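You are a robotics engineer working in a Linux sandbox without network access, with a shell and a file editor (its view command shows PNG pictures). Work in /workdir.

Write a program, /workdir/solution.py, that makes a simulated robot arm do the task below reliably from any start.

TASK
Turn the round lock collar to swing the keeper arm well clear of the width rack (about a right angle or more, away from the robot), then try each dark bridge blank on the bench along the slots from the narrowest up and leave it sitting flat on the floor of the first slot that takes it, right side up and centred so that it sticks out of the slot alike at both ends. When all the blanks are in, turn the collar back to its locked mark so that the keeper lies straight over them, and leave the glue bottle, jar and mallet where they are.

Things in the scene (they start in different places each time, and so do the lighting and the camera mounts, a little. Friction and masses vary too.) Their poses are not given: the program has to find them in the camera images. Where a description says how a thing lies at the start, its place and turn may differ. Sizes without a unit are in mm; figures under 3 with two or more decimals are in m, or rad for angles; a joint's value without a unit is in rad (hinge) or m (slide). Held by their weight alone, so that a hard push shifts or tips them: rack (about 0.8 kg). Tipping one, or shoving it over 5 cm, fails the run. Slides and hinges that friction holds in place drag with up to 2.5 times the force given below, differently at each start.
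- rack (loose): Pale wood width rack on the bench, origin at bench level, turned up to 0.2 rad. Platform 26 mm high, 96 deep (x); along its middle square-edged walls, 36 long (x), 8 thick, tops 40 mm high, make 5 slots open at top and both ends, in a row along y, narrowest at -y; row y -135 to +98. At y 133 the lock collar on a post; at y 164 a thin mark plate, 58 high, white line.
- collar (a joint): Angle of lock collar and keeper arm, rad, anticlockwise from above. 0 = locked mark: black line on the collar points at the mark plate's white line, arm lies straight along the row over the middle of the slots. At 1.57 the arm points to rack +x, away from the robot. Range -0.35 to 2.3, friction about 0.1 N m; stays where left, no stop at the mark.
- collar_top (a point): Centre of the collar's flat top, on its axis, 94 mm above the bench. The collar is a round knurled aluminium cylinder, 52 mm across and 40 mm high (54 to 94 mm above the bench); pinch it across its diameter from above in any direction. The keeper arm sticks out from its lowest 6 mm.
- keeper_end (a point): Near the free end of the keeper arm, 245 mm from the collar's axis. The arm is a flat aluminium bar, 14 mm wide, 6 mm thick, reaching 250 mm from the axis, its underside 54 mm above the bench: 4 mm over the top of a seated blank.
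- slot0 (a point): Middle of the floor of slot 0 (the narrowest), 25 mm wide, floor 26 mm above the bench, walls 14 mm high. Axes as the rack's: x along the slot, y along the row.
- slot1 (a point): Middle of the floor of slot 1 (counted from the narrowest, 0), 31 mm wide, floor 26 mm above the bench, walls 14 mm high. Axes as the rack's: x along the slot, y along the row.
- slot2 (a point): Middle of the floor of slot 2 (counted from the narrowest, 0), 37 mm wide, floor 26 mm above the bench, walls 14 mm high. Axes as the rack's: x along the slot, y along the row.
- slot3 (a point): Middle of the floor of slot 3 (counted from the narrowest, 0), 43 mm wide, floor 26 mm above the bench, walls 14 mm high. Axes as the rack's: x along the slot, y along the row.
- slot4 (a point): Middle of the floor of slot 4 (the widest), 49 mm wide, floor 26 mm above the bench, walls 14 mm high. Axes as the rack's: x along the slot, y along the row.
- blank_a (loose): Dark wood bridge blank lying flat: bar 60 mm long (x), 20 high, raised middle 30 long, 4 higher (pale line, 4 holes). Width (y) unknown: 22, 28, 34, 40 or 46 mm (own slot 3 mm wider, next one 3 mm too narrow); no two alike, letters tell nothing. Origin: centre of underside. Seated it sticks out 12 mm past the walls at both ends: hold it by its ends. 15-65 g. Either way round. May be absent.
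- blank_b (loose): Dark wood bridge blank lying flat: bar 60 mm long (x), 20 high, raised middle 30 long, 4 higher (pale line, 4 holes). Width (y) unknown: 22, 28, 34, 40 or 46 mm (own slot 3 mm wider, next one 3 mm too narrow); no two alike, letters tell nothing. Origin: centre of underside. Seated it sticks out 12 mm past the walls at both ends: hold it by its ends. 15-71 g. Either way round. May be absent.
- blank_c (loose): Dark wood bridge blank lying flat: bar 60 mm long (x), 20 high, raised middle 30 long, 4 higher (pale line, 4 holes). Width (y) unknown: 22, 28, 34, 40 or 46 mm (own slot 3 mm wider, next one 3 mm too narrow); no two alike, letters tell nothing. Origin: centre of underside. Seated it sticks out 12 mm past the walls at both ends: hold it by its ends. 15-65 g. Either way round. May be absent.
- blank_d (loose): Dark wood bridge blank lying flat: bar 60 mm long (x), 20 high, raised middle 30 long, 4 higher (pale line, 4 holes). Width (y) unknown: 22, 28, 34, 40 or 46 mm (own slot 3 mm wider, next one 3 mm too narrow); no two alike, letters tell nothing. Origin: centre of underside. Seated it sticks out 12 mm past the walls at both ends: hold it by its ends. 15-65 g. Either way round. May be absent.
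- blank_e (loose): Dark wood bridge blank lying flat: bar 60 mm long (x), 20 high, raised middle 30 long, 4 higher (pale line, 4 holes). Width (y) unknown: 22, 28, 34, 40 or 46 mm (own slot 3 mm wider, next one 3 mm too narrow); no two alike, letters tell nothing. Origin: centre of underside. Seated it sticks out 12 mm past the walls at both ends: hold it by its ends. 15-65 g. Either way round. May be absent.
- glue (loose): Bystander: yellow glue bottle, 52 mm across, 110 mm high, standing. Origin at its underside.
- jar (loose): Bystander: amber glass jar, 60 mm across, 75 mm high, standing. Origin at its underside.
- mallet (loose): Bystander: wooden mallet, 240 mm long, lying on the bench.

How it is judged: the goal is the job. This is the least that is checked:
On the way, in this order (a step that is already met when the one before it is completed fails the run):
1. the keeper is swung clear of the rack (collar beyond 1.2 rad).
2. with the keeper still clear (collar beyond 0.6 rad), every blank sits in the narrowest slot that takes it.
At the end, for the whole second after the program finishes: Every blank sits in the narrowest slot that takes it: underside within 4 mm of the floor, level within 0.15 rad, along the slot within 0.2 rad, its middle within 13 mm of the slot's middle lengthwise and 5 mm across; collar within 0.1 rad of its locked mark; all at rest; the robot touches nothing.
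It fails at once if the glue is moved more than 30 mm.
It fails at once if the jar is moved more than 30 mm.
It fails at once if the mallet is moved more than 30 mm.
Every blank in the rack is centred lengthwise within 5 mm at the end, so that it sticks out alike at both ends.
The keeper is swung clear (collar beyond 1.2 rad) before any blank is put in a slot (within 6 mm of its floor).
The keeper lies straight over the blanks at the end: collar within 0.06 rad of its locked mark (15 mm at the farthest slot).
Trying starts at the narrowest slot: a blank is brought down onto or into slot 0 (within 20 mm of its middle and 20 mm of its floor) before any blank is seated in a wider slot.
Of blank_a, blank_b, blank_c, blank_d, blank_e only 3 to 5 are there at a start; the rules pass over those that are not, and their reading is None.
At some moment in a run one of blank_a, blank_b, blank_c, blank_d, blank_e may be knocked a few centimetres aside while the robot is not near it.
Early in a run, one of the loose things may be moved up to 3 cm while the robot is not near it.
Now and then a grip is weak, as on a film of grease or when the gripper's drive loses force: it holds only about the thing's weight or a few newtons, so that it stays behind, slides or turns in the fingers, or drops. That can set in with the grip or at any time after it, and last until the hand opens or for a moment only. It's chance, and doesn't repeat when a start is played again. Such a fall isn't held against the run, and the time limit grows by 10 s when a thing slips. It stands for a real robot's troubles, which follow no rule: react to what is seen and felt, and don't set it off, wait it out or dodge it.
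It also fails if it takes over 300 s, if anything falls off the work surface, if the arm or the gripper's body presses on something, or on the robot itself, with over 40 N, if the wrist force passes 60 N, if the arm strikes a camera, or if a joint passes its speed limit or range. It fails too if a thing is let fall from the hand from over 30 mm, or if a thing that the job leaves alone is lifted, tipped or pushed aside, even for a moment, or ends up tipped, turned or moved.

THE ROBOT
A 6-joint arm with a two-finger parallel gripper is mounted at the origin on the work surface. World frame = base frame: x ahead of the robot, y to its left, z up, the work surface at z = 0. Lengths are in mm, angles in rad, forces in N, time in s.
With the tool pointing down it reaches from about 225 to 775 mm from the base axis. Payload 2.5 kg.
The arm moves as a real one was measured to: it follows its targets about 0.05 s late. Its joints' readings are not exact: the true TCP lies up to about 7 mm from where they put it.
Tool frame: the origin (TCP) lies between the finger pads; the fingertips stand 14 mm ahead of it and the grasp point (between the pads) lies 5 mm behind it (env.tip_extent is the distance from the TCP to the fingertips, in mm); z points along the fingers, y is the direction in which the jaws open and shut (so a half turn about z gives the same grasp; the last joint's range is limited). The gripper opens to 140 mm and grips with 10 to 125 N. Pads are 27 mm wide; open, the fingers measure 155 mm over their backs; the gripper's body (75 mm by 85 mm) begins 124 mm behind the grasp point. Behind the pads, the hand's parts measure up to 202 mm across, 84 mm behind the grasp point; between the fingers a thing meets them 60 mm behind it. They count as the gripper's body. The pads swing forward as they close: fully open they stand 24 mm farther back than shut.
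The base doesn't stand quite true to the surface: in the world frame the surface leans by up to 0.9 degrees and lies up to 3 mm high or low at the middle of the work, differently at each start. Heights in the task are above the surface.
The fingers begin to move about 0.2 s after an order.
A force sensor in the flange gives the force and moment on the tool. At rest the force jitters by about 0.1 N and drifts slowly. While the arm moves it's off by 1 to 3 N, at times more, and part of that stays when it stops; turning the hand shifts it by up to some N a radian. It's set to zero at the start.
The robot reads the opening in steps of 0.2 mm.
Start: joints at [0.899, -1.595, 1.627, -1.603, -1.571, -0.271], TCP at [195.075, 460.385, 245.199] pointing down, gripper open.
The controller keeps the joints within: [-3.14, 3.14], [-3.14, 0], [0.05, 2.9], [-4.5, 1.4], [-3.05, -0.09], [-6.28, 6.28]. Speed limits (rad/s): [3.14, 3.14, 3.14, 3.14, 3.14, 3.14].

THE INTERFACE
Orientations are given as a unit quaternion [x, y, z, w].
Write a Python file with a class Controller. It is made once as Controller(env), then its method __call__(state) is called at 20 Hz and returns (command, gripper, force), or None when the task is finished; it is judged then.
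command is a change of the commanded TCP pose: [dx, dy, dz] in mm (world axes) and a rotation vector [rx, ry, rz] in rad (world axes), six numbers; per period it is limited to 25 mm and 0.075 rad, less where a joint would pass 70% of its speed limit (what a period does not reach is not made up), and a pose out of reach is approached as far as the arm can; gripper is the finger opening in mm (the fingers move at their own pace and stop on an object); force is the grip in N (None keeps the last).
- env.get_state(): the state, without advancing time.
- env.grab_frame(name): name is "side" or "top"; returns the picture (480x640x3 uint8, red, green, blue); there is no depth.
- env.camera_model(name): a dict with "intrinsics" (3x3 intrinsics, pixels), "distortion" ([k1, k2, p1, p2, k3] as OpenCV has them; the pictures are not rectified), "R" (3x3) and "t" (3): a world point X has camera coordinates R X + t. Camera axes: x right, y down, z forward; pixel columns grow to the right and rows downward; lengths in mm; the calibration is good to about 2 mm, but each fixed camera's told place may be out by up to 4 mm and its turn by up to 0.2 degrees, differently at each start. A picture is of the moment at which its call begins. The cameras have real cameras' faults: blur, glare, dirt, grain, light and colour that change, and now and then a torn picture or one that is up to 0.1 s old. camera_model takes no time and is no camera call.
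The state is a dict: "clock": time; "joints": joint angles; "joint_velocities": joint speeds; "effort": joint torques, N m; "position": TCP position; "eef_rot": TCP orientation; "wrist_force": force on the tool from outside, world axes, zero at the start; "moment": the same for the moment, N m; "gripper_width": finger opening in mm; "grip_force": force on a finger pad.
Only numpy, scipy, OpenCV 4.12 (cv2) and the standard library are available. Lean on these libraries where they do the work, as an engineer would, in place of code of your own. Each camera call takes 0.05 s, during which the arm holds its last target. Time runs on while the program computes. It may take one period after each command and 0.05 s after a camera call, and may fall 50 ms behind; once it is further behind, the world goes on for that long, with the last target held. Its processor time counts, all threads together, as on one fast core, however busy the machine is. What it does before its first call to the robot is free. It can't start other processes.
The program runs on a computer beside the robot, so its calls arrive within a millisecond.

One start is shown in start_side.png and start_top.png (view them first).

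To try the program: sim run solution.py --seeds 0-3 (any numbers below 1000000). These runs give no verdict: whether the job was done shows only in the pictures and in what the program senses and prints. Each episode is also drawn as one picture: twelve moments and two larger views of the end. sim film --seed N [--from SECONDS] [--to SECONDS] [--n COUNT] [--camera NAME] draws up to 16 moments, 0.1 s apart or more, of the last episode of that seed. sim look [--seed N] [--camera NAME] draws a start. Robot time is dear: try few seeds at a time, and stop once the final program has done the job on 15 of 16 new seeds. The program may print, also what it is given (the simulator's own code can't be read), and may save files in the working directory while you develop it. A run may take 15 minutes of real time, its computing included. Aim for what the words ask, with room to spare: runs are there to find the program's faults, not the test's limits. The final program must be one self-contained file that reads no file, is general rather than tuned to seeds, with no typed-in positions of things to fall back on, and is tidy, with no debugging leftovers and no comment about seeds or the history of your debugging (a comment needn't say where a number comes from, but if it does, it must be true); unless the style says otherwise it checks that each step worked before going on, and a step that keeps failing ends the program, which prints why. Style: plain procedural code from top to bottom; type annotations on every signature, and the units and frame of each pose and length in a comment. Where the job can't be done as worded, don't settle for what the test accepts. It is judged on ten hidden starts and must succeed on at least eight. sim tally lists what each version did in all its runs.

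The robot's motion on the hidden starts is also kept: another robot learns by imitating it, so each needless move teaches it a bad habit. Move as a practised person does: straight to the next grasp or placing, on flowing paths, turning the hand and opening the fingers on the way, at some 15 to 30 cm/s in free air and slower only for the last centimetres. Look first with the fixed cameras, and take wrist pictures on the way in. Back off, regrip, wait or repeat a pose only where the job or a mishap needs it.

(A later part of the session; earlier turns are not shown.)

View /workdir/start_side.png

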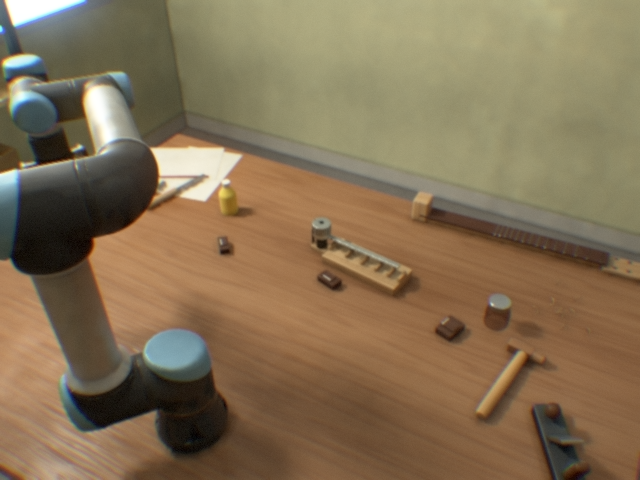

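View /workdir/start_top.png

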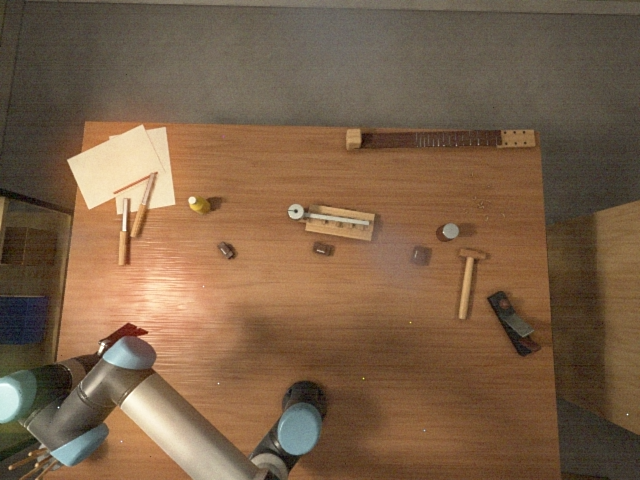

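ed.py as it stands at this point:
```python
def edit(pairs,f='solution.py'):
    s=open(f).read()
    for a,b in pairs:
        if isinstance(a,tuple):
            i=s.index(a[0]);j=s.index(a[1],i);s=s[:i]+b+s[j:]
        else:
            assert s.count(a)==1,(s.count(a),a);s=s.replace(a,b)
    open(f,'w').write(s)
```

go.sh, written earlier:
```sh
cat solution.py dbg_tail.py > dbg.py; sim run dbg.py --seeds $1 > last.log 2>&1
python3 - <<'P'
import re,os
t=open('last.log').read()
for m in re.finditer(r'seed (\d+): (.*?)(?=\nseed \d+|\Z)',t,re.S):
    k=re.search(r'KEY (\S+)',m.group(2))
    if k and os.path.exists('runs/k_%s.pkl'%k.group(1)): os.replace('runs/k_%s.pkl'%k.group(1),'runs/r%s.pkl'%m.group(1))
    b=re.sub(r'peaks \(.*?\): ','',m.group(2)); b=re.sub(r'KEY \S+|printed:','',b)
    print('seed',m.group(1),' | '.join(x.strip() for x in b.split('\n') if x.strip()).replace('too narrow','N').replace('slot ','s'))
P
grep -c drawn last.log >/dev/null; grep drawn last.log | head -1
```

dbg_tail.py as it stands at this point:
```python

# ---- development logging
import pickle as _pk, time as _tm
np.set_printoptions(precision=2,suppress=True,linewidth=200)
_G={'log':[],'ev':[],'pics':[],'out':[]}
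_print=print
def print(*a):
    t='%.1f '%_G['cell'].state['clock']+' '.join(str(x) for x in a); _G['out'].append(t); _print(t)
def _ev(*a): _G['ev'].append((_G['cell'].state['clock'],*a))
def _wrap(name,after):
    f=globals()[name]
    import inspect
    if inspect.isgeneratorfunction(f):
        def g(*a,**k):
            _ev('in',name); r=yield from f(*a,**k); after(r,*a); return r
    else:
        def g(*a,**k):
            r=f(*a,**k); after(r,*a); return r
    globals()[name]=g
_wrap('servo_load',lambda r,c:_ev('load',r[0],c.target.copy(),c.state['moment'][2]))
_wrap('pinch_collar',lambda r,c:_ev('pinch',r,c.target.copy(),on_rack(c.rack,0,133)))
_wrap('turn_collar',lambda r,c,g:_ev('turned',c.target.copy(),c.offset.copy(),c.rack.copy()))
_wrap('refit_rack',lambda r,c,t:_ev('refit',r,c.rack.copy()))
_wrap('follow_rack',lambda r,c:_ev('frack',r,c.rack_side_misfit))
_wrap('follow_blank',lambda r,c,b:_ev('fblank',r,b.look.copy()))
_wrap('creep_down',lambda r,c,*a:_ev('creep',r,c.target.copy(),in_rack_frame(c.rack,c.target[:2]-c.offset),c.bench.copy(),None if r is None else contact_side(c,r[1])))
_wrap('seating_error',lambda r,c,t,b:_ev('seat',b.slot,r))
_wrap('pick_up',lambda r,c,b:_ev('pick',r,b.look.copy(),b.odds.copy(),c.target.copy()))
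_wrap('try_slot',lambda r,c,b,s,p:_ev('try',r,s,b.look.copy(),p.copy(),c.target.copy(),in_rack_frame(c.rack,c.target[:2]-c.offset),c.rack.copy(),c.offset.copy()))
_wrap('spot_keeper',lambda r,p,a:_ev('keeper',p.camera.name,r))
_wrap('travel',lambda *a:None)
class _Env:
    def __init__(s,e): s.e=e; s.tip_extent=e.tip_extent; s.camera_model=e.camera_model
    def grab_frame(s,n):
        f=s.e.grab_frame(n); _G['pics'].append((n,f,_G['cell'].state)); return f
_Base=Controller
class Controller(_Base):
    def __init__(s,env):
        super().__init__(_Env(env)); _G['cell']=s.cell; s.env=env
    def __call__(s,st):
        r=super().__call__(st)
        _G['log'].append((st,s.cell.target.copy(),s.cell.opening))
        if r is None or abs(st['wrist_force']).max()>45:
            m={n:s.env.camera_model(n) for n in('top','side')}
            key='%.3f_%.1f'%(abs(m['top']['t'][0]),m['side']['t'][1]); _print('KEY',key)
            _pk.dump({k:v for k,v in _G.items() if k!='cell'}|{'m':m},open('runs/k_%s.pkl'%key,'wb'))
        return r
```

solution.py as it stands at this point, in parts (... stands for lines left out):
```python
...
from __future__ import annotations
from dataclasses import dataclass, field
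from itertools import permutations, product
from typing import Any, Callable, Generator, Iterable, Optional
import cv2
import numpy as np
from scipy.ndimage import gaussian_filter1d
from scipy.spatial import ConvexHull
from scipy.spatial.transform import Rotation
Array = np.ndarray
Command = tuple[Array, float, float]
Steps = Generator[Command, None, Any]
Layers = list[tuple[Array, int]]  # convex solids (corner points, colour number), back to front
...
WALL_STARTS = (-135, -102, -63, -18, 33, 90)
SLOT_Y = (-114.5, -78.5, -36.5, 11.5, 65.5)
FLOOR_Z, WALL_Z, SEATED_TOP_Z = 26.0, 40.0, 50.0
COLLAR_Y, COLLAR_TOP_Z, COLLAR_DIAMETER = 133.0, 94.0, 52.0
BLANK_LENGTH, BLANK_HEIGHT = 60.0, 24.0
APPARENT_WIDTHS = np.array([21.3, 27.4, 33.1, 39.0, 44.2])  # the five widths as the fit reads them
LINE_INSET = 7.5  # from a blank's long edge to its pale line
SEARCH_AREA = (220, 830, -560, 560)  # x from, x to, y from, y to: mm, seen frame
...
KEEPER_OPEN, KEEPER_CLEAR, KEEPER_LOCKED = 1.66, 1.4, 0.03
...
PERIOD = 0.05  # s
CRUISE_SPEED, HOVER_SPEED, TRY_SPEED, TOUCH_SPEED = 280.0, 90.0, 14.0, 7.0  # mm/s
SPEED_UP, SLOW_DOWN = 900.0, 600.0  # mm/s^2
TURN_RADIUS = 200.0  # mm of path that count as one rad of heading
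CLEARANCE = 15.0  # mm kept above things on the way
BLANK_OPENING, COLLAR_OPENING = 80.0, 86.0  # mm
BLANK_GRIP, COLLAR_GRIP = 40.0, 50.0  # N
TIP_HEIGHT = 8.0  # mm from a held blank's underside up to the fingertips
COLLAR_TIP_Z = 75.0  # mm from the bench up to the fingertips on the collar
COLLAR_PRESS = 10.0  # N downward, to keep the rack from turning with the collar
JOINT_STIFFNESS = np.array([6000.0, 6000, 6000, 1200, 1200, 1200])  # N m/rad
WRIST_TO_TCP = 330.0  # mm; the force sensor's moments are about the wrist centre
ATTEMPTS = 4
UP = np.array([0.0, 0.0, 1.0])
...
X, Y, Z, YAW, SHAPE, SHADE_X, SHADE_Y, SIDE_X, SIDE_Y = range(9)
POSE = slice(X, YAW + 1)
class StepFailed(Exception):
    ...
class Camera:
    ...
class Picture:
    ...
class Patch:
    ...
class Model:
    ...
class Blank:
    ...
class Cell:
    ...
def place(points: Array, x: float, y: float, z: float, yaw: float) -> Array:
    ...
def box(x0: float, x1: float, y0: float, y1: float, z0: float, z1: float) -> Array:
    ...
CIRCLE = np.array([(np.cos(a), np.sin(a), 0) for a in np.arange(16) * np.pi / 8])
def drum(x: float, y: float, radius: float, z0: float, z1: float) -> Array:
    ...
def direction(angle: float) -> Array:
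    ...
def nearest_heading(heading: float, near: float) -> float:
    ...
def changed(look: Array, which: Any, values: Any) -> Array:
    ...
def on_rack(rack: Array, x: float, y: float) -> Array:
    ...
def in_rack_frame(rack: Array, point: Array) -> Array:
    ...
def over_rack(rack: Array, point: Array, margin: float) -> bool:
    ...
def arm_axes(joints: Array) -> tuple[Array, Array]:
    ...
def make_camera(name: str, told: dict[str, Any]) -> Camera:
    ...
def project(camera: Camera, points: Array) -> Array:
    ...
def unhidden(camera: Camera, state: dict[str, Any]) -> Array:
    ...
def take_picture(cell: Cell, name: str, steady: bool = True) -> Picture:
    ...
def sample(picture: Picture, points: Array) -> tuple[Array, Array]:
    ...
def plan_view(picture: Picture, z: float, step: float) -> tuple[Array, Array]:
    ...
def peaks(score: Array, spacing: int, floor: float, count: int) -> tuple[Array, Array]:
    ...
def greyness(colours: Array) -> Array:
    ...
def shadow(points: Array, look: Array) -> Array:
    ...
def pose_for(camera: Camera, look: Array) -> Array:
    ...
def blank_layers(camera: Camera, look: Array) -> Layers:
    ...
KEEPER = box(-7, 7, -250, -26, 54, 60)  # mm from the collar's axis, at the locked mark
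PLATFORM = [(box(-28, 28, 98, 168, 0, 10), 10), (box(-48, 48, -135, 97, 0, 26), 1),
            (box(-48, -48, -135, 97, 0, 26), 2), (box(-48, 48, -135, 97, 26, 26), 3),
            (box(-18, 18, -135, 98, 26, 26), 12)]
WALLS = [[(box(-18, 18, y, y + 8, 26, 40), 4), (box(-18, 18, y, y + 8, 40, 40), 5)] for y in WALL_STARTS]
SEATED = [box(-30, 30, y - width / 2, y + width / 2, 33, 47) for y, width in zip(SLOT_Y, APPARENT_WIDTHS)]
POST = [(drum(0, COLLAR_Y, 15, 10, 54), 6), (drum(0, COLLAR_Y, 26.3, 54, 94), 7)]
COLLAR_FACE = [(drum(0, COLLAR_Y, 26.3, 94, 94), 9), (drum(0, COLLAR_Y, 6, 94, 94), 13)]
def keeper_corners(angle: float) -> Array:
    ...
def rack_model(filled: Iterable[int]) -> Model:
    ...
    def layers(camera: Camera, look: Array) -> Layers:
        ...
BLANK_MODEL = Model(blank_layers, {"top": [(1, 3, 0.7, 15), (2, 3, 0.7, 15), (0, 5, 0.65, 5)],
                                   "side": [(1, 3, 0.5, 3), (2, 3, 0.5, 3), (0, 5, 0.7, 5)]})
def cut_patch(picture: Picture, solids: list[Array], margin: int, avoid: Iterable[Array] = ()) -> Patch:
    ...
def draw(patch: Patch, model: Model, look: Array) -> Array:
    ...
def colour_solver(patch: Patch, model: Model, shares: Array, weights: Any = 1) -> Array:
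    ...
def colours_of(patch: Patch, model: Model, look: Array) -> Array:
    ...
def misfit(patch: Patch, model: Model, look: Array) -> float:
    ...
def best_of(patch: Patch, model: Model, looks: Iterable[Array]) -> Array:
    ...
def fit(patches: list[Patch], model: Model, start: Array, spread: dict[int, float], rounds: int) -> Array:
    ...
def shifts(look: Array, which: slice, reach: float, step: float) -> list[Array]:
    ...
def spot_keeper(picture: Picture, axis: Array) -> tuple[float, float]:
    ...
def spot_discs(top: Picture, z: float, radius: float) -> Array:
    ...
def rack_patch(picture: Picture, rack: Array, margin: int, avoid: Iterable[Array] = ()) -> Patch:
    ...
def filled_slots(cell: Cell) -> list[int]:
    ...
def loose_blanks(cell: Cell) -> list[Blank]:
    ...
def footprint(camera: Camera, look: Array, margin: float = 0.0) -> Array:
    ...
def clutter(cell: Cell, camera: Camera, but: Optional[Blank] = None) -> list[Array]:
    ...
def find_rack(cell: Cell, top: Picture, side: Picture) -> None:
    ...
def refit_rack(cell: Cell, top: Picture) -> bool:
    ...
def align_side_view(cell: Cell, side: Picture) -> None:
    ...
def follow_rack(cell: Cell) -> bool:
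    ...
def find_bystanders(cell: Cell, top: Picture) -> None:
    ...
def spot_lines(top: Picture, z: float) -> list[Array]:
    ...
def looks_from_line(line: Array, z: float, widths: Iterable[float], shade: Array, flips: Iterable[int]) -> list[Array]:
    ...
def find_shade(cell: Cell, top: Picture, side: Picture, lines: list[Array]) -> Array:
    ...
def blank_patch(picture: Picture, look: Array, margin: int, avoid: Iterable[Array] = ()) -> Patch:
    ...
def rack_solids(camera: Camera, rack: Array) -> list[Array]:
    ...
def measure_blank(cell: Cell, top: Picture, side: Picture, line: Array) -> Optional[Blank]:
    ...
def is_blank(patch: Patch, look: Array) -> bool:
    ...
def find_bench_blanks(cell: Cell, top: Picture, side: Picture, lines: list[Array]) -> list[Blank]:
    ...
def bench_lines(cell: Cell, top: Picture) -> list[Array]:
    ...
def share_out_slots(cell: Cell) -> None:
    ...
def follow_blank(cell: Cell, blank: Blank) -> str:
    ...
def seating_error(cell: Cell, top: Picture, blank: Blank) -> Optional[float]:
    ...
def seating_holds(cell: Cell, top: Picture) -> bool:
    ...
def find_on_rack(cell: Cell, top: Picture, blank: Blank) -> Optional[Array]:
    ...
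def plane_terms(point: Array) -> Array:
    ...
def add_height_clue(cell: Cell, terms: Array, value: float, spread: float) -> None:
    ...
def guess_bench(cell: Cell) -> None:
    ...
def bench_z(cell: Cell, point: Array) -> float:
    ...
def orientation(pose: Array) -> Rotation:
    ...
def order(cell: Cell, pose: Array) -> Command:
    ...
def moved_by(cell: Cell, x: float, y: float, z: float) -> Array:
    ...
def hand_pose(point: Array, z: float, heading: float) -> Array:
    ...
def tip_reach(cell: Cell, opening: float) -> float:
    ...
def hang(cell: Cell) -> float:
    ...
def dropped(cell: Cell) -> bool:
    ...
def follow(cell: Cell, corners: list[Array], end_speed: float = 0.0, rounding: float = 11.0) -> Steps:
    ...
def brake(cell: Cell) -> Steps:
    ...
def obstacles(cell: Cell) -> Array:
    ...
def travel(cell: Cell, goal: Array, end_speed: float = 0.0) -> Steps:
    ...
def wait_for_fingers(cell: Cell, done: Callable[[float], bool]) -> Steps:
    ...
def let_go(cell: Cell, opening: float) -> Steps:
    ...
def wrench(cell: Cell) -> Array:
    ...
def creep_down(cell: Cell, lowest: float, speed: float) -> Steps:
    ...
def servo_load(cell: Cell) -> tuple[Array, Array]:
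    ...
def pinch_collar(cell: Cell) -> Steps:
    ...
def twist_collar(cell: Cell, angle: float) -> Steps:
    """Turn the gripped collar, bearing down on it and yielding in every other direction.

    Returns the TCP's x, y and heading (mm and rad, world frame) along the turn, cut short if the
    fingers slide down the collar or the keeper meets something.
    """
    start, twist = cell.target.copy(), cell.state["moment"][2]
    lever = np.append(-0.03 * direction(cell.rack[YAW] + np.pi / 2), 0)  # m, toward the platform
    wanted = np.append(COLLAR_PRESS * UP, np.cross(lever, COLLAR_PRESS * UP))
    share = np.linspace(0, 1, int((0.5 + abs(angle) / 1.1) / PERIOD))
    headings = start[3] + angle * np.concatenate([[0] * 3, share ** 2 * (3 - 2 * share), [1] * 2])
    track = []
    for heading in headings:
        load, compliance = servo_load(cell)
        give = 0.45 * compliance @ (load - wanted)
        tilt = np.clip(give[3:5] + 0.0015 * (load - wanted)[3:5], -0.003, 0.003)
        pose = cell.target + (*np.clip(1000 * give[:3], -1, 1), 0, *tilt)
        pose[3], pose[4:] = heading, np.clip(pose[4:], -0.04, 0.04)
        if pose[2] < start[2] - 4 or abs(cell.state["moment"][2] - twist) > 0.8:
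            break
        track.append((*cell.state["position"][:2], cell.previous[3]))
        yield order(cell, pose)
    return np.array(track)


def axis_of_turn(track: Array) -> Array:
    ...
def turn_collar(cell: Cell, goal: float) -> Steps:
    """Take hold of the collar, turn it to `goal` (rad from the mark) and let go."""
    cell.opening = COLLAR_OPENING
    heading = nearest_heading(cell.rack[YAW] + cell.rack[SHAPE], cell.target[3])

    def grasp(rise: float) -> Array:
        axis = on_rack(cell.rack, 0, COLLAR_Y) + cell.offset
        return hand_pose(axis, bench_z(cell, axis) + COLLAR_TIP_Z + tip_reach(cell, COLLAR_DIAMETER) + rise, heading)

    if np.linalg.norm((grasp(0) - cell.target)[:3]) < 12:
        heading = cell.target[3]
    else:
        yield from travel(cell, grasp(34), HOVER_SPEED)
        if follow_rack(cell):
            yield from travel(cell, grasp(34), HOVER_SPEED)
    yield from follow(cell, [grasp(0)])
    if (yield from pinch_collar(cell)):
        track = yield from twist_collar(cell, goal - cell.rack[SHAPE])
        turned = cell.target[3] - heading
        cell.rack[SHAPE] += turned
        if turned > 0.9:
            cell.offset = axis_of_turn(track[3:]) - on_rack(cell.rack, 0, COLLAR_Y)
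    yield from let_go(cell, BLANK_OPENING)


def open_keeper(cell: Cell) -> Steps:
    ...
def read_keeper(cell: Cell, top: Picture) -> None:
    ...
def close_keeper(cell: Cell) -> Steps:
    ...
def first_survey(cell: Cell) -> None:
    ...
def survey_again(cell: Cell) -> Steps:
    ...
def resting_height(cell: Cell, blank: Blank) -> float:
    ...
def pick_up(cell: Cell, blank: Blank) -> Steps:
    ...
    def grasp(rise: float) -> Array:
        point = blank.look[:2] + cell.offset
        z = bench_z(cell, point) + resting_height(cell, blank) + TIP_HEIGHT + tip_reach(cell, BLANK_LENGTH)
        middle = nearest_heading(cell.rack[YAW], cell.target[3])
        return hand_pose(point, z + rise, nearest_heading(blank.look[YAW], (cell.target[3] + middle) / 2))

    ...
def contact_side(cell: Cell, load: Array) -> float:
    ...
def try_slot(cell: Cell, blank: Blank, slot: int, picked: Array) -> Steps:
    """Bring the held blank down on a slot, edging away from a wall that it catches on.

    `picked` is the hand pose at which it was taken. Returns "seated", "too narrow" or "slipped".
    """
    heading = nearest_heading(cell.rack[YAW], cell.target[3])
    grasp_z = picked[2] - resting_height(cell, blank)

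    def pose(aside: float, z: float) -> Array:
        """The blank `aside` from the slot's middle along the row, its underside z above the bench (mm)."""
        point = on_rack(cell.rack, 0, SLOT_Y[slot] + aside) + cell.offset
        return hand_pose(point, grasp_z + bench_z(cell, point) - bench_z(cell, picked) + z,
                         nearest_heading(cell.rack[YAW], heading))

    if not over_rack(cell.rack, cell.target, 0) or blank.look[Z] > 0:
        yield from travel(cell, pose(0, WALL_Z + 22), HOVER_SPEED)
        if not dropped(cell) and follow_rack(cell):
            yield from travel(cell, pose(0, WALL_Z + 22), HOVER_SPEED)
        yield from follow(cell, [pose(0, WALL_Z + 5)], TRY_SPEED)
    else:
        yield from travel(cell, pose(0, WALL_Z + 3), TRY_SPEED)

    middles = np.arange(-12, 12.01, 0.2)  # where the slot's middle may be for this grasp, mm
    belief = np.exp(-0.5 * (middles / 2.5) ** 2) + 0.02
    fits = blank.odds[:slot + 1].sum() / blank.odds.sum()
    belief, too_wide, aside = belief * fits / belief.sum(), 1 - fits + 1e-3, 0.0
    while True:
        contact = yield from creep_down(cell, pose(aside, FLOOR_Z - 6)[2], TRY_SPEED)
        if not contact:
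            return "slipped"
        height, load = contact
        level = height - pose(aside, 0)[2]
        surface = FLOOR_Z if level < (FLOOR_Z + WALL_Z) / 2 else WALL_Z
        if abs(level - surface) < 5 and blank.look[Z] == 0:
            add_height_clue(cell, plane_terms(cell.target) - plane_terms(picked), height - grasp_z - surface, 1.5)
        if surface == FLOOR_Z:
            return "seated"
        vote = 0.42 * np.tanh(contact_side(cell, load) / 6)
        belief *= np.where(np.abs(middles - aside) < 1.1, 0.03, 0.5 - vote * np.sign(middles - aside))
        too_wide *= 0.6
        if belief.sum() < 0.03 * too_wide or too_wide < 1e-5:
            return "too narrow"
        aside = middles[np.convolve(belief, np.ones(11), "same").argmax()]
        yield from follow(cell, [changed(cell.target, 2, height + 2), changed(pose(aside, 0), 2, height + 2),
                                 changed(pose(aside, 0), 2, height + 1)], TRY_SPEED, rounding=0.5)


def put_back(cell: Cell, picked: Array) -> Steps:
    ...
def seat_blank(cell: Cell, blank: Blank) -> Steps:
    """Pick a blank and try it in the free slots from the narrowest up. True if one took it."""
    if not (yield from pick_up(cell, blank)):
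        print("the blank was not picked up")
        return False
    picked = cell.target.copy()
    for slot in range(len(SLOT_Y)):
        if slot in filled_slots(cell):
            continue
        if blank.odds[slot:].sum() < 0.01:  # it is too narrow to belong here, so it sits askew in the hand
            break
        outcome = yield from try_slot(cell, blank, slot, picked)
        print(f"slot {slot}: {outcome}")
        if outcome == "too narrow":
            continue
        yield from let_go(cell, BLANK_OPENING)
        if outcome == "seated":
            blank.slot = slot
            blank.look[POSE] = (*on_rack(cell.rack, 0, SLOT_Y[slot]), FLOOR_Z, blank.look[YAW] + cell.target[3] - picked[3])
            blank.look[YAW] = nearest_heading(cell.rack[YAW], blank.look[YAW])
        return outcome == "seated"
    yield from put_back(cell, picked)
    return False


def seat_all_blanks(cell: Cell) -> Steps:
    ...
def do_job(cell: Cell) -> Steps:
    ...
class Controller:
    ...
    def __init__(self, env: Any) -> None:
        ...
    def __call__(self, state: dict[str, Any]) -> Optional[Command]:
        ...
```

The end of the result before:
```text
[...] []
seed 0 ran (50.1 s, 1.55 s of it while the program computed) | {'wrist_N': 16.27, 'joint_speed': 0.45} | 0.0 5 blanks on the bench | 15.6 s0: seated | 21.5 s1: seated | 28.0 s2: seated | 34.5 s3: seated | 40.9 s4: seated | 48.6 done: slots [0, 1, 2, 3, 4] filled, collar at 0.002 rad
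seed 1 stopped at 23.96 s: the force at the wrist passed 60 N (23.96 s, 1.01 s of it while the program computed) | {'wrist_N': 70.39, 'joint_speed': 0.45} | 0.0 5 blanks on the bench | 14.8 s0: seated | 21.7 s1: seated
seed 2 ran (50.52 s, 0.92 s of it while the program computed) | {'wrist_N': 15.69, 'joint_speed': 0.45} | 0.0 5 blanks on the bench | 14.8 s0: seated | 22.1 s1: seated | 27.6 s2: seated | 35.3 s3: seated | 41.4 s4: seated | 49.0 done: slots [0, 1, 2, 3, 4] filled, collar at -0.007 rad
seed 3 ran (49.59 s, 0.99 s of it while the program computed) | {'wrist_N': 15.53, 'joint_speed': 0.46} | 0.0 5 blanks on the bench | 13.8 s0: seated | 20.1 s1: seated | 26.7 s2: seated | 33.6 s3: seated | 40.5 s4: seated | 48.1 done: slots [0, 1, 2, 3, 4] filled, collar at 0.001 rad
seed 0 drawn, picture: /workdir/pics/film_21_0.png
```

```bash
cd /workdir; cat > ev.py <<'E'
import pickle,sys,numpy as np
np.set_printoptions(precision=2,suppress=True,linewidth=220)
G=pickle.load(open(f'runs/r{sys.argv[1]}.pkl','rb'));want=sys.argv[2].split(',')
t0,t1=(float(sys.argv[3]),float(sys.argv[4])) if len(sys.argv)>3 else (0,999)
f=lambda x:'%.2f'%x if isinstance(x,(float,np.floating)) else ' '.join(f(y) for y in x) if isinstance(x,tuple) else str(x)
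n=0
for e in G['ev']:
    if e[1] in want and t0<=e[0]<=t1:
        n+=e[1]=='load'
        if e[1]!='load' or n%3==0: print(f(e))
if 'log' in want:
    for s,t,o in G['log']:
        if t0<=s['clock']<=t1: print('%.2f'%s['clock'],s['position'],t[2:4],s['wrist_force'],s['moment'],'%.1f %.0f %.0f'%(s['gripper_width'],o,s['grip_force']))
E
python3 ev.py 1 pinch,turned,refit,load,frack,fblank,creep,seat,keeper,pick;python3 ev.py 1 log 23.3 25
```

View /workdir/pics/film_21_1.png

```text
Traceback (most recent call last):
  File "/workdir/ev.py", line 3, in <module>
    G=pickle.load(open(f'runs/r{sys.argv[1]}.pkl','rb'));want=sys.argv[2].split(',')
                  ~~~~^^^^^^^^^^^^^^^^^^^^^^^^^^^^^^^^^
FileNotFoundError: [Errno 2] No such file or directory: 'runs/r1.pkl'
Traceback (most recent call last):
  File "/workdir/ev.py", line 3, in <module>
    G=pickle.load(open(f'runs/r{sys.argv[1]}.pkl','rb'));want=sys.argv[2].split(',')
                  ~~~~^^^^^^^^^^^^^^^^^^^^^^^^^^^^^^^^^
FileNotFoundError: [Errno 2] No such file or directory: 'runs/r1.pkl'
```

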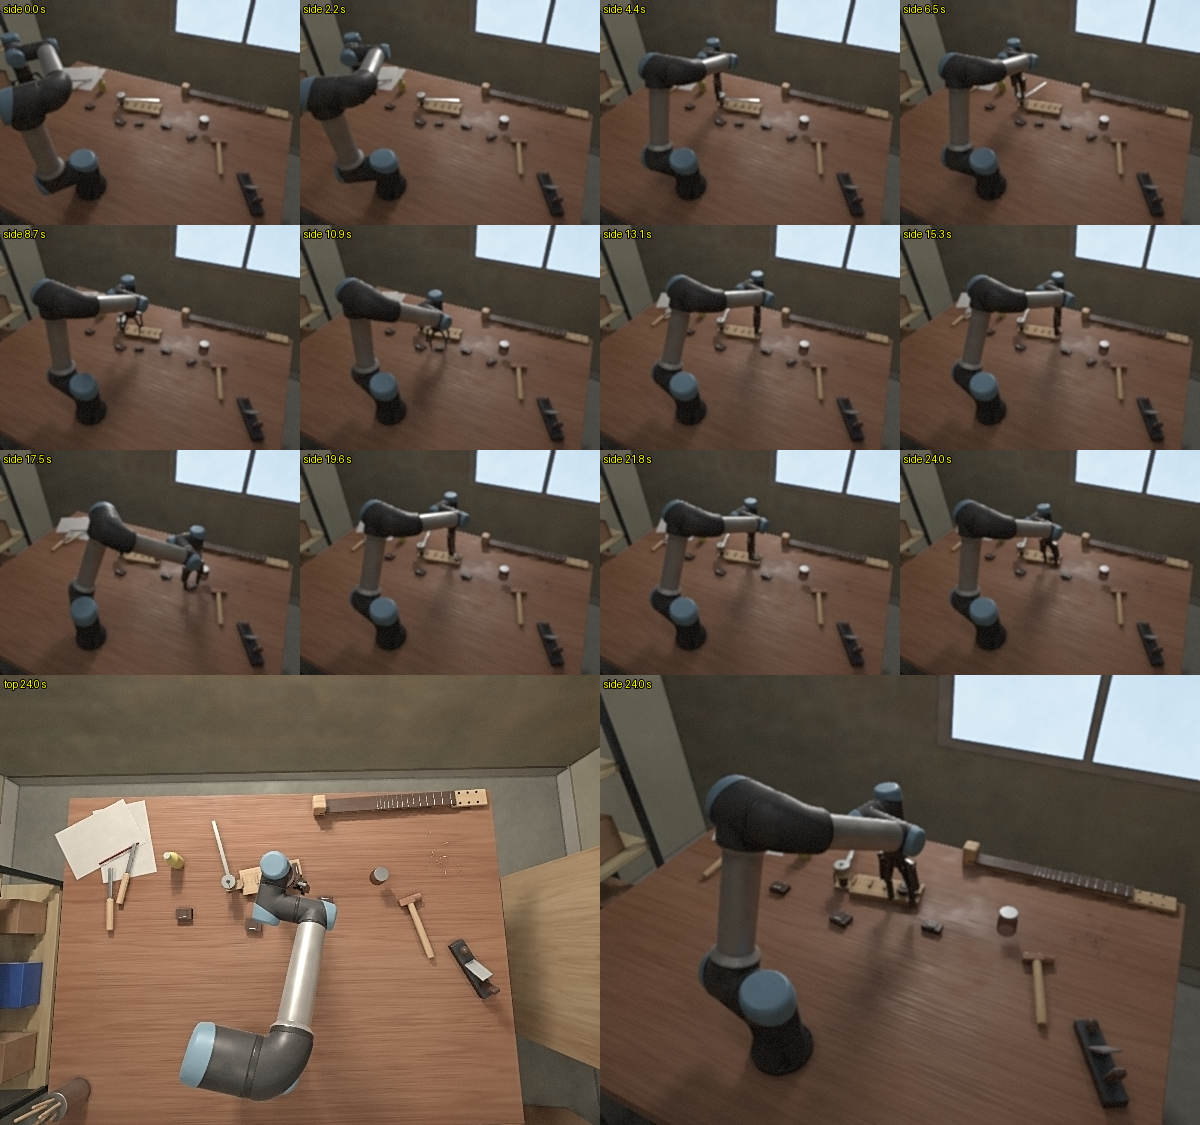

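```bash
cd /workdir; python3 - <<'E'
from ed import edit
edit([(("class Controller(_Base)","        return r\n\0" if 0 else "        if r is None or"),'''class Controller(_Base):
    def __init__(s,env):
        super().__init__(_Env(env)); _G['cell']=s.cell; s.env=env; s.f=None
    def __call__(s,st):
        if s.f is None:
            m={n:s.env.camera_model(n) for n in('top','side')}
            key='%.3f_%.1f'%(abs(m['top']['t'][0]),m['side']['t'][1]); _print('KEY',key)
            s.f=open('runs/k_%s.pkl'%key,'wb'); _pk.dump(m,s.f)
        try:
            r=super().__call__(st)
        finally:
            _G['log'].append((st,s.cell.target.copy(),s.cell.opening))
            _pk.dump({k:v for k,v in _G.items() if k!='cell'},s.f); s.f.flush()
            for k in('log','ev','pics','out'): _G[k]=[]
        return r
#CUT''')],'dbg_tail.py')
s=open('dbg_tail.py').read();open('dbg_tail.py','w').write(s[:s.index('#CUT')])
edit([("G=pickle.load(open(f'runs/r{sys.argv[1]}.pkl','rb'))","from rl import load\nG=load(sys.argv[1])")],'ev.py')
E
cat > rl.py <<'E'
import pickle
def load(n):
    f=open(f'runs/r{n}.pkl','rb');m=pickle.load(f)
    if 'log' in m: return m
    G={'m':m,'log':[],'ev':[],'pics':[],'out':[]}
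    while True:
        try:d=pickle.load(f)
        except Exception: return G
        for k in d:G[k]+=d[k]
E
bash go.sh 1; python3 ev.py 1 pinch,turned,refit,load,frack,fblank,creep,seat,keeper,pick;python3 ev.py 1 log 21.7 25|awk 'NR%2==0'
```

```text
seed 1 stopped at 23.48 s: the force at the wrist passed 60 N (23.48 s, 0.53 s of it while the program computed) | {'wrist_N': 67.46, 'joint_speed': 0.45} | 0.0 5 blanks on the bench | 14.3 s0: seated | 21.2 s1: seated
seed 1 drawn, picture: /workdir/pics/film_22_1.png
0.00 keeper top 0.01 0.01
0.00 keeper top 0.34 0.30
0.00 keeper top 0.40 0.18
0.00 keeper top 2.25 0.01
0.00 keeper top 1.06 0.02
0.00 keeper top 0.78 0.03
0.00 refit True [634.67  63.96   0.     0.17   0.19   0.     0.     0.     0.  ]
0.00 refit True [634.78  64.02   0.     0.17   0.19  -1.1    0.    -3.32 -12.82]
3.03 frack False 0.09
4.73 pinch True [614.53 196.08  86.66   0.36   0.     0.  ] [611.67 194.99]
4.83 load [ 2.64 -0.01 10.37 -0.26  2.41  0.  ] [613.82 196.07  86.07   0.36   0.     0.  ] -0.17
4.98 load [-20.16  -7.83   1.78   2.92  -9.25  -0.04] [613.54 196.04  85.83   0.37   0.     0.01] -0.29
5.13 load [19.77  8.97 21.65 -4.71  9.92  0.07] [613.61 196.01  85.92   0.42   0.     0.01] -0.31
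5.28 load [-18.84  -9.34   7.5    3.18  -6.2   -0.04] [613.15 195.87  85.95   0.52   0.     0.  ] -0.37
5.43 load [-1.97  0.25 21.45 -2.7   3.93  0.03] [612.4  195.44  85.92   0.66   0.     0.01] -0.38
5.58 load [-23.08 -12.17  10.74   2.88  -6.28  -0.04] [611.36 194.78  86.     0.82   0.     0.01] -0.41
5.73 load [-6.62 -5.   21.31 -2.07  2.61  0.01] [610.32 193.71  86.     1.     0.     0.01] -0.43
5.88 load [-22.55 -15.5    9.67   3.22  -6.68  -0.03] [609.31 192.35  86.09   1.19   0.     0.01] -0.43
6.03 load [-0.49 -7.04 19.75 -1.85  3.59  0.01] [608.63 190.74  86.09   1.38   0.     0.01] -0.43
6.18 load [-14.36 -14.66   8.01   3.08  -5.17  -0.02] [608.14 189.03  86.16   1.54   0.     0.01] -0.42
6.33 load [ 6.81 -5.08 16.93 -1.95  4.66  0.01] [608.02 187.44  86.14   1.68  -0.     0.01] -0.41
6.48 load [-10.84 -12.03   6.13   3.    -4.73  -0.01] [607.91 185.97  86.13   1.78  -0.     0.01] -0.40
6.63 load [10.87 -0.12 16.44 -2.45  5.77  0.02] [607.95 184.92  86.06   1.83   0.     0.01] -0.39
7.08 turned [607.79 184.25  86.03   1.83   0.     0.01] [ 6.33 -7.61] [634.78  64.02   0.     0.17   1.66  -1.1    0.    -3.02 -13.08]
7.08 keeper side 0.16 0.04
7.08 fblank there [486.68   0.74   0.     2.16  19.22  -1.16  -0.41  -1.43 -11.24]
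8.58 fblank there [486.68   0.74   0.     2.16  19.22  -1.16  -0.41  -1.43 -11.24]
9.98 creep 11.10 [-4.66  1.21 10.02  0.27  1.51 -0.06] [493.    -6.86  10.9    2.16   0.     0.  ] [-156.85  -36.57] [ 0.95 -0.   -0.  ] -15.47
10.28 keeper top 1.83 0.30
10.28 refit True [634.6   64.21   0.     0.18   1.65  -1.1    0.    -3.02 -13.08]
10.53 pick True [486.68   0.74   0.     2.16  19.22  -1.16  -0.41  -1.43 -11.24] [1. 0. 0. 0. 0.] [493.    -6.86  22.12   2.16   0.     0.  ]
12.08 frack False 0.09
12.88 creep 61.10 [-1.97  0.2   5.94  0.19  0.83  0.02] [661.82 -55.97  60.9    3.33   0.     0.  ] [   0.  -114.5] [ 4.1 -0.  -0. ] 18.49
14.28 creep 47.00 [-4.67  1.25 10.46  0.33  1.87 -0.03] [662.23 -58.14  46.8    3.33   0.     0.  ] [   0.  -116.7] [ 4.98 -0.   -0.  ] 2.67
14.58 fblank there [ 516.94 -326.96    0.      5.64   27.35   -1.14   -0.58   -1.57  -11.15]
16.38 fblank there [ 516.94 -326.96    0.      5.64   27.35   -1.14   -0.58   -1.57  -11.15]
16.88 keeper top 1.83 0.30
16.88 refit True [634.46  64.31   0.     0.18   1.65  -1.1    0.    -3.02 -13.08]
17.13 seat 0 -0.75
17.13 pick True [ 516.94 -326.96    0.      5.64   27.35   -1.14   -0.58   -1.57  -11.15] [0. 1. 0. 0. 0.] [ 523.27 -334.57   22.      2.5     0.      0.  ]
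19.03 frack False 0.09
20.08 creep 57.59 [-4.59  1.29  9.85  0.21  1.5  -0.09] [655.07 -20.49  57.39   3.32   0.     0.  ] [  0.  -78.5] [ 5.41 -0.   -0.  ] -23.81
21.23 creep 46.59 [-3.21  0.46  8.13  0.2   1.26  0.03] [654.67 -18.32  46.39   3.32   0.     0.  ] [ -0.  -76.3] [ 7.33 -0.01 -0.  ] 13.30
21.53 fblank there [ 542.83 -156.66    0.      4.68   32.37   -1.15   -0.44   -4.14  -11.36]
23.23 fblank there [ 542.83 -156.66    0.      4.68   32.37   -1.15   -0.44   -4.14  -11.36]
21.78 [654.27 -18.41  56.89] [69.77  3.33] [-6.54  5.39 -1.38] [ 0.02  0.02 -0.11] 80.0 80 0
21.88 [654.04 -19.42  70.05] [76.36  3.36] [-6.85  5.2   1.04] [ 0.06 -0.03 -0.13] 80.0 80 0
21.98 [651.57 -22.95  76.72] [77.95  3.43] [-6.54  5.41  0.64] [ 0.1  -0.04 -0.11] 80.0 80 0
22.08 [645.88 -30.59  78.13] [78.09  3.54] [-6.08  5.51  0.15] [ 0.08 -0.03 -0.12] 80.0 80 0
22.18 [637.5  -42.03  78.11] [78.2   3.65] [-6.66  5.07 -0.18] [ 0.02  0.01 -0.09] 80.0 80 0
22.28 [628.43 -54.61  78.2 ] [78.31  3.77] [-6.51  3.89  0.71] [-0.    0.01 -0.08] 80.0 80 0
22.38 [619.39 -67.15  78.33] [78.42  3.89] [-6.89  3.2   0.07] [ 0.    0.01 -0.08] 80.0 80 0
22.48 [610.36 -79.65  78.44] [78.53  4.  ] [-6.83  2.24  0.53] [-0.01  0.02 -0.07] 80.0 80 0
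22.58 [601.32 -92.15  78.55] [78.64  4.12] [-5.43  3.03  0.77] [-0.01  0.02 -0.07] 80.0 80 0
22.68 [ 592.29 -104.65   78.65] [78.46  4.23] [-5.79  1.14  0.77] [-0.01  0.02 -0.06] 80.0 80 0
22.78 [ 583.71 -116.39   78.25] [74.48  4.35] [-7.08 -0.34  1.  ] [-0.3   0.14 -0.05] 80.0 80 0
22.88 [ 583.65 -108.41   74.28] [68.26  4.46] [-6.18 -0.03  0.55] [-0.16  0.01 -0.05] 80.0 80 0
22.98 [587.43 -86.39  68.07] [62.9   4.56] [-4.95  1.29  1.21] [ 0.16 -0.08 -0.06] 80.0 80 0
23.08 [589.11 -67.52  62.65] [58.87  4.63] [-5.13  2.24 -0.49] [ 0.24 -0.07 -0.04] 80.0 80 0
23.18 [589.53 -53.48  58.67] [56.18  4.68] [-5.04  1.57  0.37] [ 0.28 -0.07 -0.04] 80.0 80 0
23.33 [589.67 -44.17  54.98] [43.55  4.68] [-6.04  1.31  3.56] [ 0.21 -0.06 -0.04] 80.0 80 0
23.43 [589.74 -44.59  43.31] [31.68  4.68] [-5.64  1.44  0.55] [ 0.19 -0.04 -0.04] 80.0 80 0
```

```bash
cd /workdir; python3 - <<'E'
from ed import edit
edit([
("        tilt = np.clip(give[3:5] + 0.0015 * (load - wanted)[3:5], -0.003, 0.003)\n","" ),
("0, *tilt)","0, *give[3:5])"),
("    heading = nearest_heading(cell.rack[YAW] + cell.rack[SHAPE], cell.target[3])\n","    heading = cell.rack[YAW] + cell.rack[SHAPE] - KEEPER_OPEN  # open, the jaws lie along the slots\n"),
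("""        middle = nearest_heading(cell.rack[YAW], cell.target[3])
        return hand_pose(point, z + rise, nearest_heading(blank.look[YAW], (cell.target[3] + middle) / 2))""","""        return hand_pose(point, z + rise, nearest_heading(blank.look[YAW], cell.rack[YAW]))"""),
("    heading = nearest_heading(cell.rack[YAW], cell.target[3])\n    grasp_z","    grasp_z"),
("""+ z,
                         nearest_heading(cell.rack[YAW], heading))""","+ z, cell.rack[YAW])"),
("""        surface = FLOOR_Z if level < (FLOOR_Z + WALL_Z) / 2 else WALL_Z
        if abs(level - surface) < 5 and blank.look[Z] == 0:
            add_height_clue(cell, plane_terms(cell.target) - plane_terms(picked), height - grasp_z - surface, 1.5)
        if surface == FLOOR_Z:
            return "seated"
""","""        if level < (FLOOR_Z + WALL_Z) / 2:
            if blank.look[Z] == 0:
                add_height_clue(cell, plane_terms(cell.target) - plane_terms(picked), height - grasp_z - FLOOR_Z, 1.5)
            return "seated"
"""),
("""            blank.look[POSE] = (*on_rack(cell.rack, 0, SLOT_Y[slot]), FLOOR_Z, blank.look[YAW] + cell.target[3] - picked[3])
            blank.look[YAW] = nearest_heading(cell.rack[YAW], blank.look[YAW])
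""","""            yaw = nearest_heading(cell.rack[YAW], blank.look[YAW] + cell.target[3] - picked[3])
            blank.look[POSE] = (*on_rack(cell.rack, 0, SLOT_Y[slot]), FLOOR_Z, yaw)
"""),
])
E
cat > sm.py <<'E'
import sys,numpy as np
from rl import load
np.set_printoptions(precision=1,suppress=True,linewidth=220)
for n in sys.argv[1:]:
    G=load(n);print('seed',n);cur=[];ref=[e[3] for e in G['ev'] if e[1]=='refit']
    T=[e for e in G['ev'] if e[1]=='turned'];P=[e for e in G['ev'] if e[1]=='pinch']
    L=np.array([e[2] for e in G['ev'] if e[1]=='load'][5:])
    print('  off',T[0][3],'tilt',T[0][2][4:]*1000,'rack moved',(ref[2]-ref[1])[[0,1,3]]*(1,1,1000),(ref[-1]-ref[-2])[[0,1,3]]*(1,1,1000),'load',L.mean(0)[:5],L.std(0)[:5],'seat',[None if e[3] is None else round(float(e[3]),1) for e in G['ev'] if e[1]=='seat'][-5:],'vis',[int(e[2]) for e in G['ev'] if e[1]=='refit'][2:])
    for e in G['ev']:
        if e[1]=='creep' and e[2] is not None: cur.append('%.1f/%.1f/%+.0f'%(e[4][1]-min((-114.5,-78.5,-36.5,11.5,65.5),key=lambda y:abs(y-e[4][1])),e[2][0]-pz-(e[5]@[0,*(e[3][:2]-pp)]) if 'pz' in dir() else 0,e[6]))
        if e[1]=='pick': cur=[];pz=e[5][2];pp=e[5][:2]
        if e[1]=='try': print('   ',e[3],e[2][:4],e[5][:2].round(),'%.2f'%e[5][3],'w%.1f'%e[4][4],' '.join(cur));cur=[]
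E
bash go.sh 1,4-10; python3 sm.py 1 4 5 6 7 8 9 10
```

```text
seed 1 ran (50.6 s, 1.25 s of it while the program computed) | {'wrist_N': 15.14, 'joint_speed': 0.44} | 0.0 5 blanks on the bench | 15.0 s0: seated | 22.0 s1: seated | 28.8 s2: seated | 36.0 s3: seated | 42.6 s4: seated | 49.1 done: slots [0, 1, 2, 3, 4] filled, collar at 0.025 rad
seed 4 ran (51.13 s, 1.73 s of it while the program computed) | {'wrist_N': 14.02, 'joint_speed': 0.42} | 0.0 5 blanks on the bench | 14.8 s0: seated | 22.3 s1: seated | 22.6 the blank has been moved | 29.3 s2: seated | 36.5 s3: seated | 42.8 s4: seated | 49.7 done: slots [0, 1, 2, 3, 4] filled, collar at 0.006 rad
seed 5 stopped at 65.93 s: the program stopped with an error, or used up its computing time (65.93 s, 1.62 s of it while the program computed) | {'wrist_N': 12.87, 'joint_speed': 0.41} | Traceback (most recent call last): | File "/workdir/dbg.py", line 1318, in __call__ | _pk.dump({k:v for k,v in _G.items() if k!='cell'},s.f); s.f.flush() | ~~~~~~~~^^^^^^^^^^^^^^^^^^^^^^^^^^^^^^^^^^^^^^^^^^^^^^ | OSError: [Errno 27] File too large | 0.0 5 blanks on the bench | 15.3 s0: seated | 22.9 s1: seated | 28.8 s2: seated | 34.1 the rack has been moved | 36.5 s3: seated | 38.9 the blank in s3 is not where it should be | 39.2 the blank was not picked up | 52.9 s3: seated | 56.7 the rack has been moved | 59.3 s4: seated | 65.8 the collar is 0.041 rad off its mark
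seed 6 ran (35.66 s, 0.61 s of it while the program computed) | {'wrist_N': 17.57, 'joint_speed': 0.43} | 0.0 3 blanks on the bench | 14.8 s0: seated | 20.0 s1: seated | 27.2 s2: seated | 34.2 done: slots [0, 1, 2] filled, collar at -0.004 rad
seed 7 stopped at 50.44 s: the force at the wrist passed 60 N (50.44 s, 1.45 s of it while the program computed) | {'wrist_N': 61.73, 'joint_speed': 0.41} | 0.0 4 blanks on the bench | 15.5 s0: seated | 22.1 s1: seated | 30.2 s2: seated | 36.2 s3: seated | 37.5 the rack has been moved | 43.2 the collar is 0.033 rad off its mark | 48.4 the blank in s0 is not where it should be | 48.4 the blank in s3 is not where it should be | 48.4 the blank in s1 is not where it should be | 48.4 the blank in s2 is not where it should be | 49.5 the rack has been moved
seed 8 ran (45.62 s, 0.92 s of it while the program computed) | {'wrist_N': 18.02, 'joint_speed': 0.42} | 0.0 4 blanks on the bench | 12.9 s0: N | 15.4 s1: seated | 19.8 s0: N | 22.1 s2: seated | 27.9 s0: N | 30.7 s3: seated | 34.8 s0: N | 37.3 s4: seated | 44.2 done: slots [1, 2, 3, 4] filled, collar at 0.003 rad
seed 9 ran (41.35 s, 0.75 s of it while the program computed) | {'wrist_N': 12.65, 'joint_speed': 0.4} | 0.0 3 blanks on the bench | 13.1 s0: N | 15.2 s1: seated | 20.2 s0: N | 22.9 s2: seated | 29.6 s0: N | 32.8 s3: seated | 34.0 the rack has been moved | 39.9 done: slots [1, 2, 3] filled, collar at 0.016 rad
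seed 10 stopped at 300.01 s: out of time (300.01 s, 1.07 s of it while the program computed) | {'wrist_N': 22.64, 'joint_speed': 0.4} | 0.0 3 blanks on the bench | 13.5 s0: N | 14.5 s1: N | 16.6 s2: seated | 21.7 s0: N | 22.8 s1: N | 25.2 s3: seated | 28.1 the blank has been moved | 33.8 s0: N
seed 1 drawn, picture: /workdir/pics/film_30_1.png
seed 1
  off [ 4.8 -8.8] tilt [-0.9 -2.1] rack moved [ 3.4  2.2 48.9] [ -2.6  -0.8 -13.1] load [ 0.6 -1.   9.8  0.1  0.1] [1.7 1.  0.8 0.2 0.2] seat [1.5, -2.2, 0.7, -3.8, -0.8] vis [1, 1, 1, 1, 1, 1]
    0 seat [491.  -8.] -0.98 w19.2 -0.0/39.3/+9 -2.2/25.2/+3
    1 seat [ 522. -336.] -0.64 w27.4 -0.0/38.7/-16 2.2/25.1/+3
    2 seat [ 548. -165.] 1.54 w32.4 -0.0/40.0/+13 -2.2/25.9/-4
    3 seat [507. 371.] 1.59 w35.5 -0.0/45.0/-23 2.2/31.4/-21
    4 seat [461. 107.] 1.44 w42.4 0.0/38.6/-28 2.2/24.8/-3
seed 4
  off [ 3.4 -1.3] tilt [-5.3 -1.7] rack moved [ 3.7  0.6 53.7] [-0.8  0.2  5.7] load [ 0.2 -1.1  9.8 -0.   0.1] [1.9 1.7 0.8 0.2 0.3] seat [-1.5, -2.3, -2.2, 0.0, -0.8] vis [1, 1, 1, 1, 1, 1]
    0 seat [ 410. -138.] 0.15 w22.9 0.0/39.5/-15 2.2/25.7/-4
    1 seat [562. 269.] 0.92 w27.2 0.0/25.5/-5
    2 seat [ 456. -193.] 1.09 w34.6 0.0/40.0/-21 2.2/26.2/+6
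    3 seat [506.  16.] -1.56 w37.8 0.0/40.0/+19 -2.2/39.6/+25 -4.4/26.1/-6
    4 seat [448. 116.] -0.27 w41.8 0.0/39.5/+25 -2.2/25.9/-6
seed 5
  off [ 4.  -2.5] tilt [-8.1 -6.4] rack moved [ 2.3 -0.2 26.3] [-0.5 -0.1 -1.7] load [-0.8 -1.3  9.5  0.3 -0.4] [1.7 0.9 1.8 0.6 0.4] seat [None, 0.0, -0.7, -0.0, -0.8] vis [1, 1, 1, 1, 1, 1, 0, 1]
    0 seat [534. -68.] -1.18 w20.6 -0.0/40.7/+14 -2.2/27.0/-2
    1 seat [ 352. -310.] 0.66 w26.9 0.0/40.1/-21 2.2/26.7/+3
    2 seat [ 471. -133.] 0.30 w32.6 0.0/26.3/+11
    3 seat [429. 323.] -0.24 w39.1 0.0/24.6/-10
    3 seat [692.   2.] -0.06 w39.0 0.0/0.2/-2
    4 seat [481.  44.] 0.36 w44.4 0.0/40.0/-22 2.2/26.4/+14
seed 6
  off [ 4.4 -1.3] tilt [-5.  -6.3] rack moved [ 3.   1.4 35. ] [-0.2  0.   6. ] load [ 0.3 -1.5  9.1  0.1 -0.2] [2.6 1.7 1.5 0.2 0.2] seat [1.5, -0.0, 3.0, 2.3, 0.8] vis [1, 1, 1, 1]
    0 seat [405. 137.] -0.10 w19.9 -0.0/40.0/+15 -2.2/39.7/+6 -4.4/26.0/-3
    1 seat [449. -57.] 0.30 w26.9 0.0/25.5/-3
    2 seat [ 398. -340.] 1.54 w31.4 -0.0/23.7/-1
seed 7
  off [ 3.9 -2.2] tilt [-11.2  -3.9] rack moved [ 6.3 -2.4 78.2] [ -3.6   0.3 -25.1] load [-2.2 -1.2 10.   0.2 -0.5] [2.  1.5 2.  0.6 0.4] seat [None, inf, inf, inf, inf] vis [1, 1, 1, 1, 1, 1]
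    0 seat [ 407. -256.] -0.88 w19.0 -0.0/43.5/+23 -2.2/30.1/-7
    1 seat [505. 173.] -0.16 w27.6 -0.0/39.5/+14 -2.2/25.8/-6
    2 seat [409. 222.] -1.47 w33.7 -0.0/40.1/+19 -2.2/26.6/-5
    3 seat [528. -35.] 1.00 w40.7 0.0/27.0/+12
seed 8
  off [ 2.7 -1.1] tilt [-4.9 -4.4] rack moved [ 0.2 -0.  10.6] [-0.3  0.   3.3] load [ 0.4 -1.2  9.2  0.  -0.2] [1.2 1.  1.5 0.1 0.2] seat [0.0, 0.0, 0.8, 0.0, -0.0] vis [1, 1, 1, 1, 1]
    0 too  [427. -17.] -0.07 w25.6 -0.0/40.0/+6
    1 seat [427. -17.] -0.07 w25.6 0.0/39.7/+18 -2.2/26.0/-8
    0 too  [ 413. -256.] 0.25 w31.8 -0.0/40.1/+4
    2 seat [ 413. -256.] 0.25 w31.8 -0.0/26.2/+7
    0 too  [492.  98.] -1.11 w38.6 -0.0/40.0/-11
    3 seat [492.  98.] -1.11 w38.6 -0.0/39.4/+25 -2.2/25.9/-7
    0 too  [ 457. -154.] 0.25 w43.1 -0.0/45.6/+18
    4 seat [ 457. -154.] 0.25 w43.1 0.0/26.3/+8
seed 9
  off [-0.7 -2.4] tilt [1.4 4.7] rack moved [-0.1  0.4  3. ] [-1.6 -0.3 -7.7] load [-0.3  0.5 10.5 -0.4  0.2] [1.2 0.7 1.  0.2 0.3] seat [0.0, 0.0, 0.7, 1.5, 2.3] vis [1, 1, 1, 1]
    0 too  [ 498. -105.] 0.20 w28.1 -0.0/39.6/-1
    1 seat [ 498. -105.] 0.20 w28.1 0.0/25.6/-3
    0 too  [515.  79.] -0.89 w30.2 -0.0/39.5/+2
    2 seat [515.  79.] -0.89 w30.2 0.0/39.5/+14 -2.2/25.7/-9
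    0 too  [ 365. -385.] 1.45 w40.4 -0.0/45.1/+30
    3 seat [ 365. -385.] 1.45 w40.4 -0.0/39.4/+19 -2.2/39.2/+22 -4.4/25.7/-0
seed 10
  off [ 2.8 -1.9] tilt [-2.7 -3.6] rack moved [0.4 0.2 9.3] [-0.2 -0.2 -0.2] load [ 1.3 -2.   9.   0.1 -0.1] [1.  1.  1.  0.1 0.2] seat [-0.8, -0.7, 0.0] vis [1, 1, 1]
    0 too  [549.  78.] 0.66 w32.8 -0.0/40.1/+1
    1 too  [549.  78.] 0.66 w32.8 0.0/40.1/+13
    2 seat [549.  78.] 0.66 w32.8 0.0/26.1/-2
    0 too  [ 510. -277.] 0.74 w40.0 0.0/39.3/+0
    1 too  [ 510. -277.] 0.74 w40.0 0.0/39.4/+5
    3 seat [ 510. -277.] 0.74 w40.0 -0.0/25.0/+6
    0 too  [415. 371.] 0.25 w43.8 -0.0/39.3/-20
```

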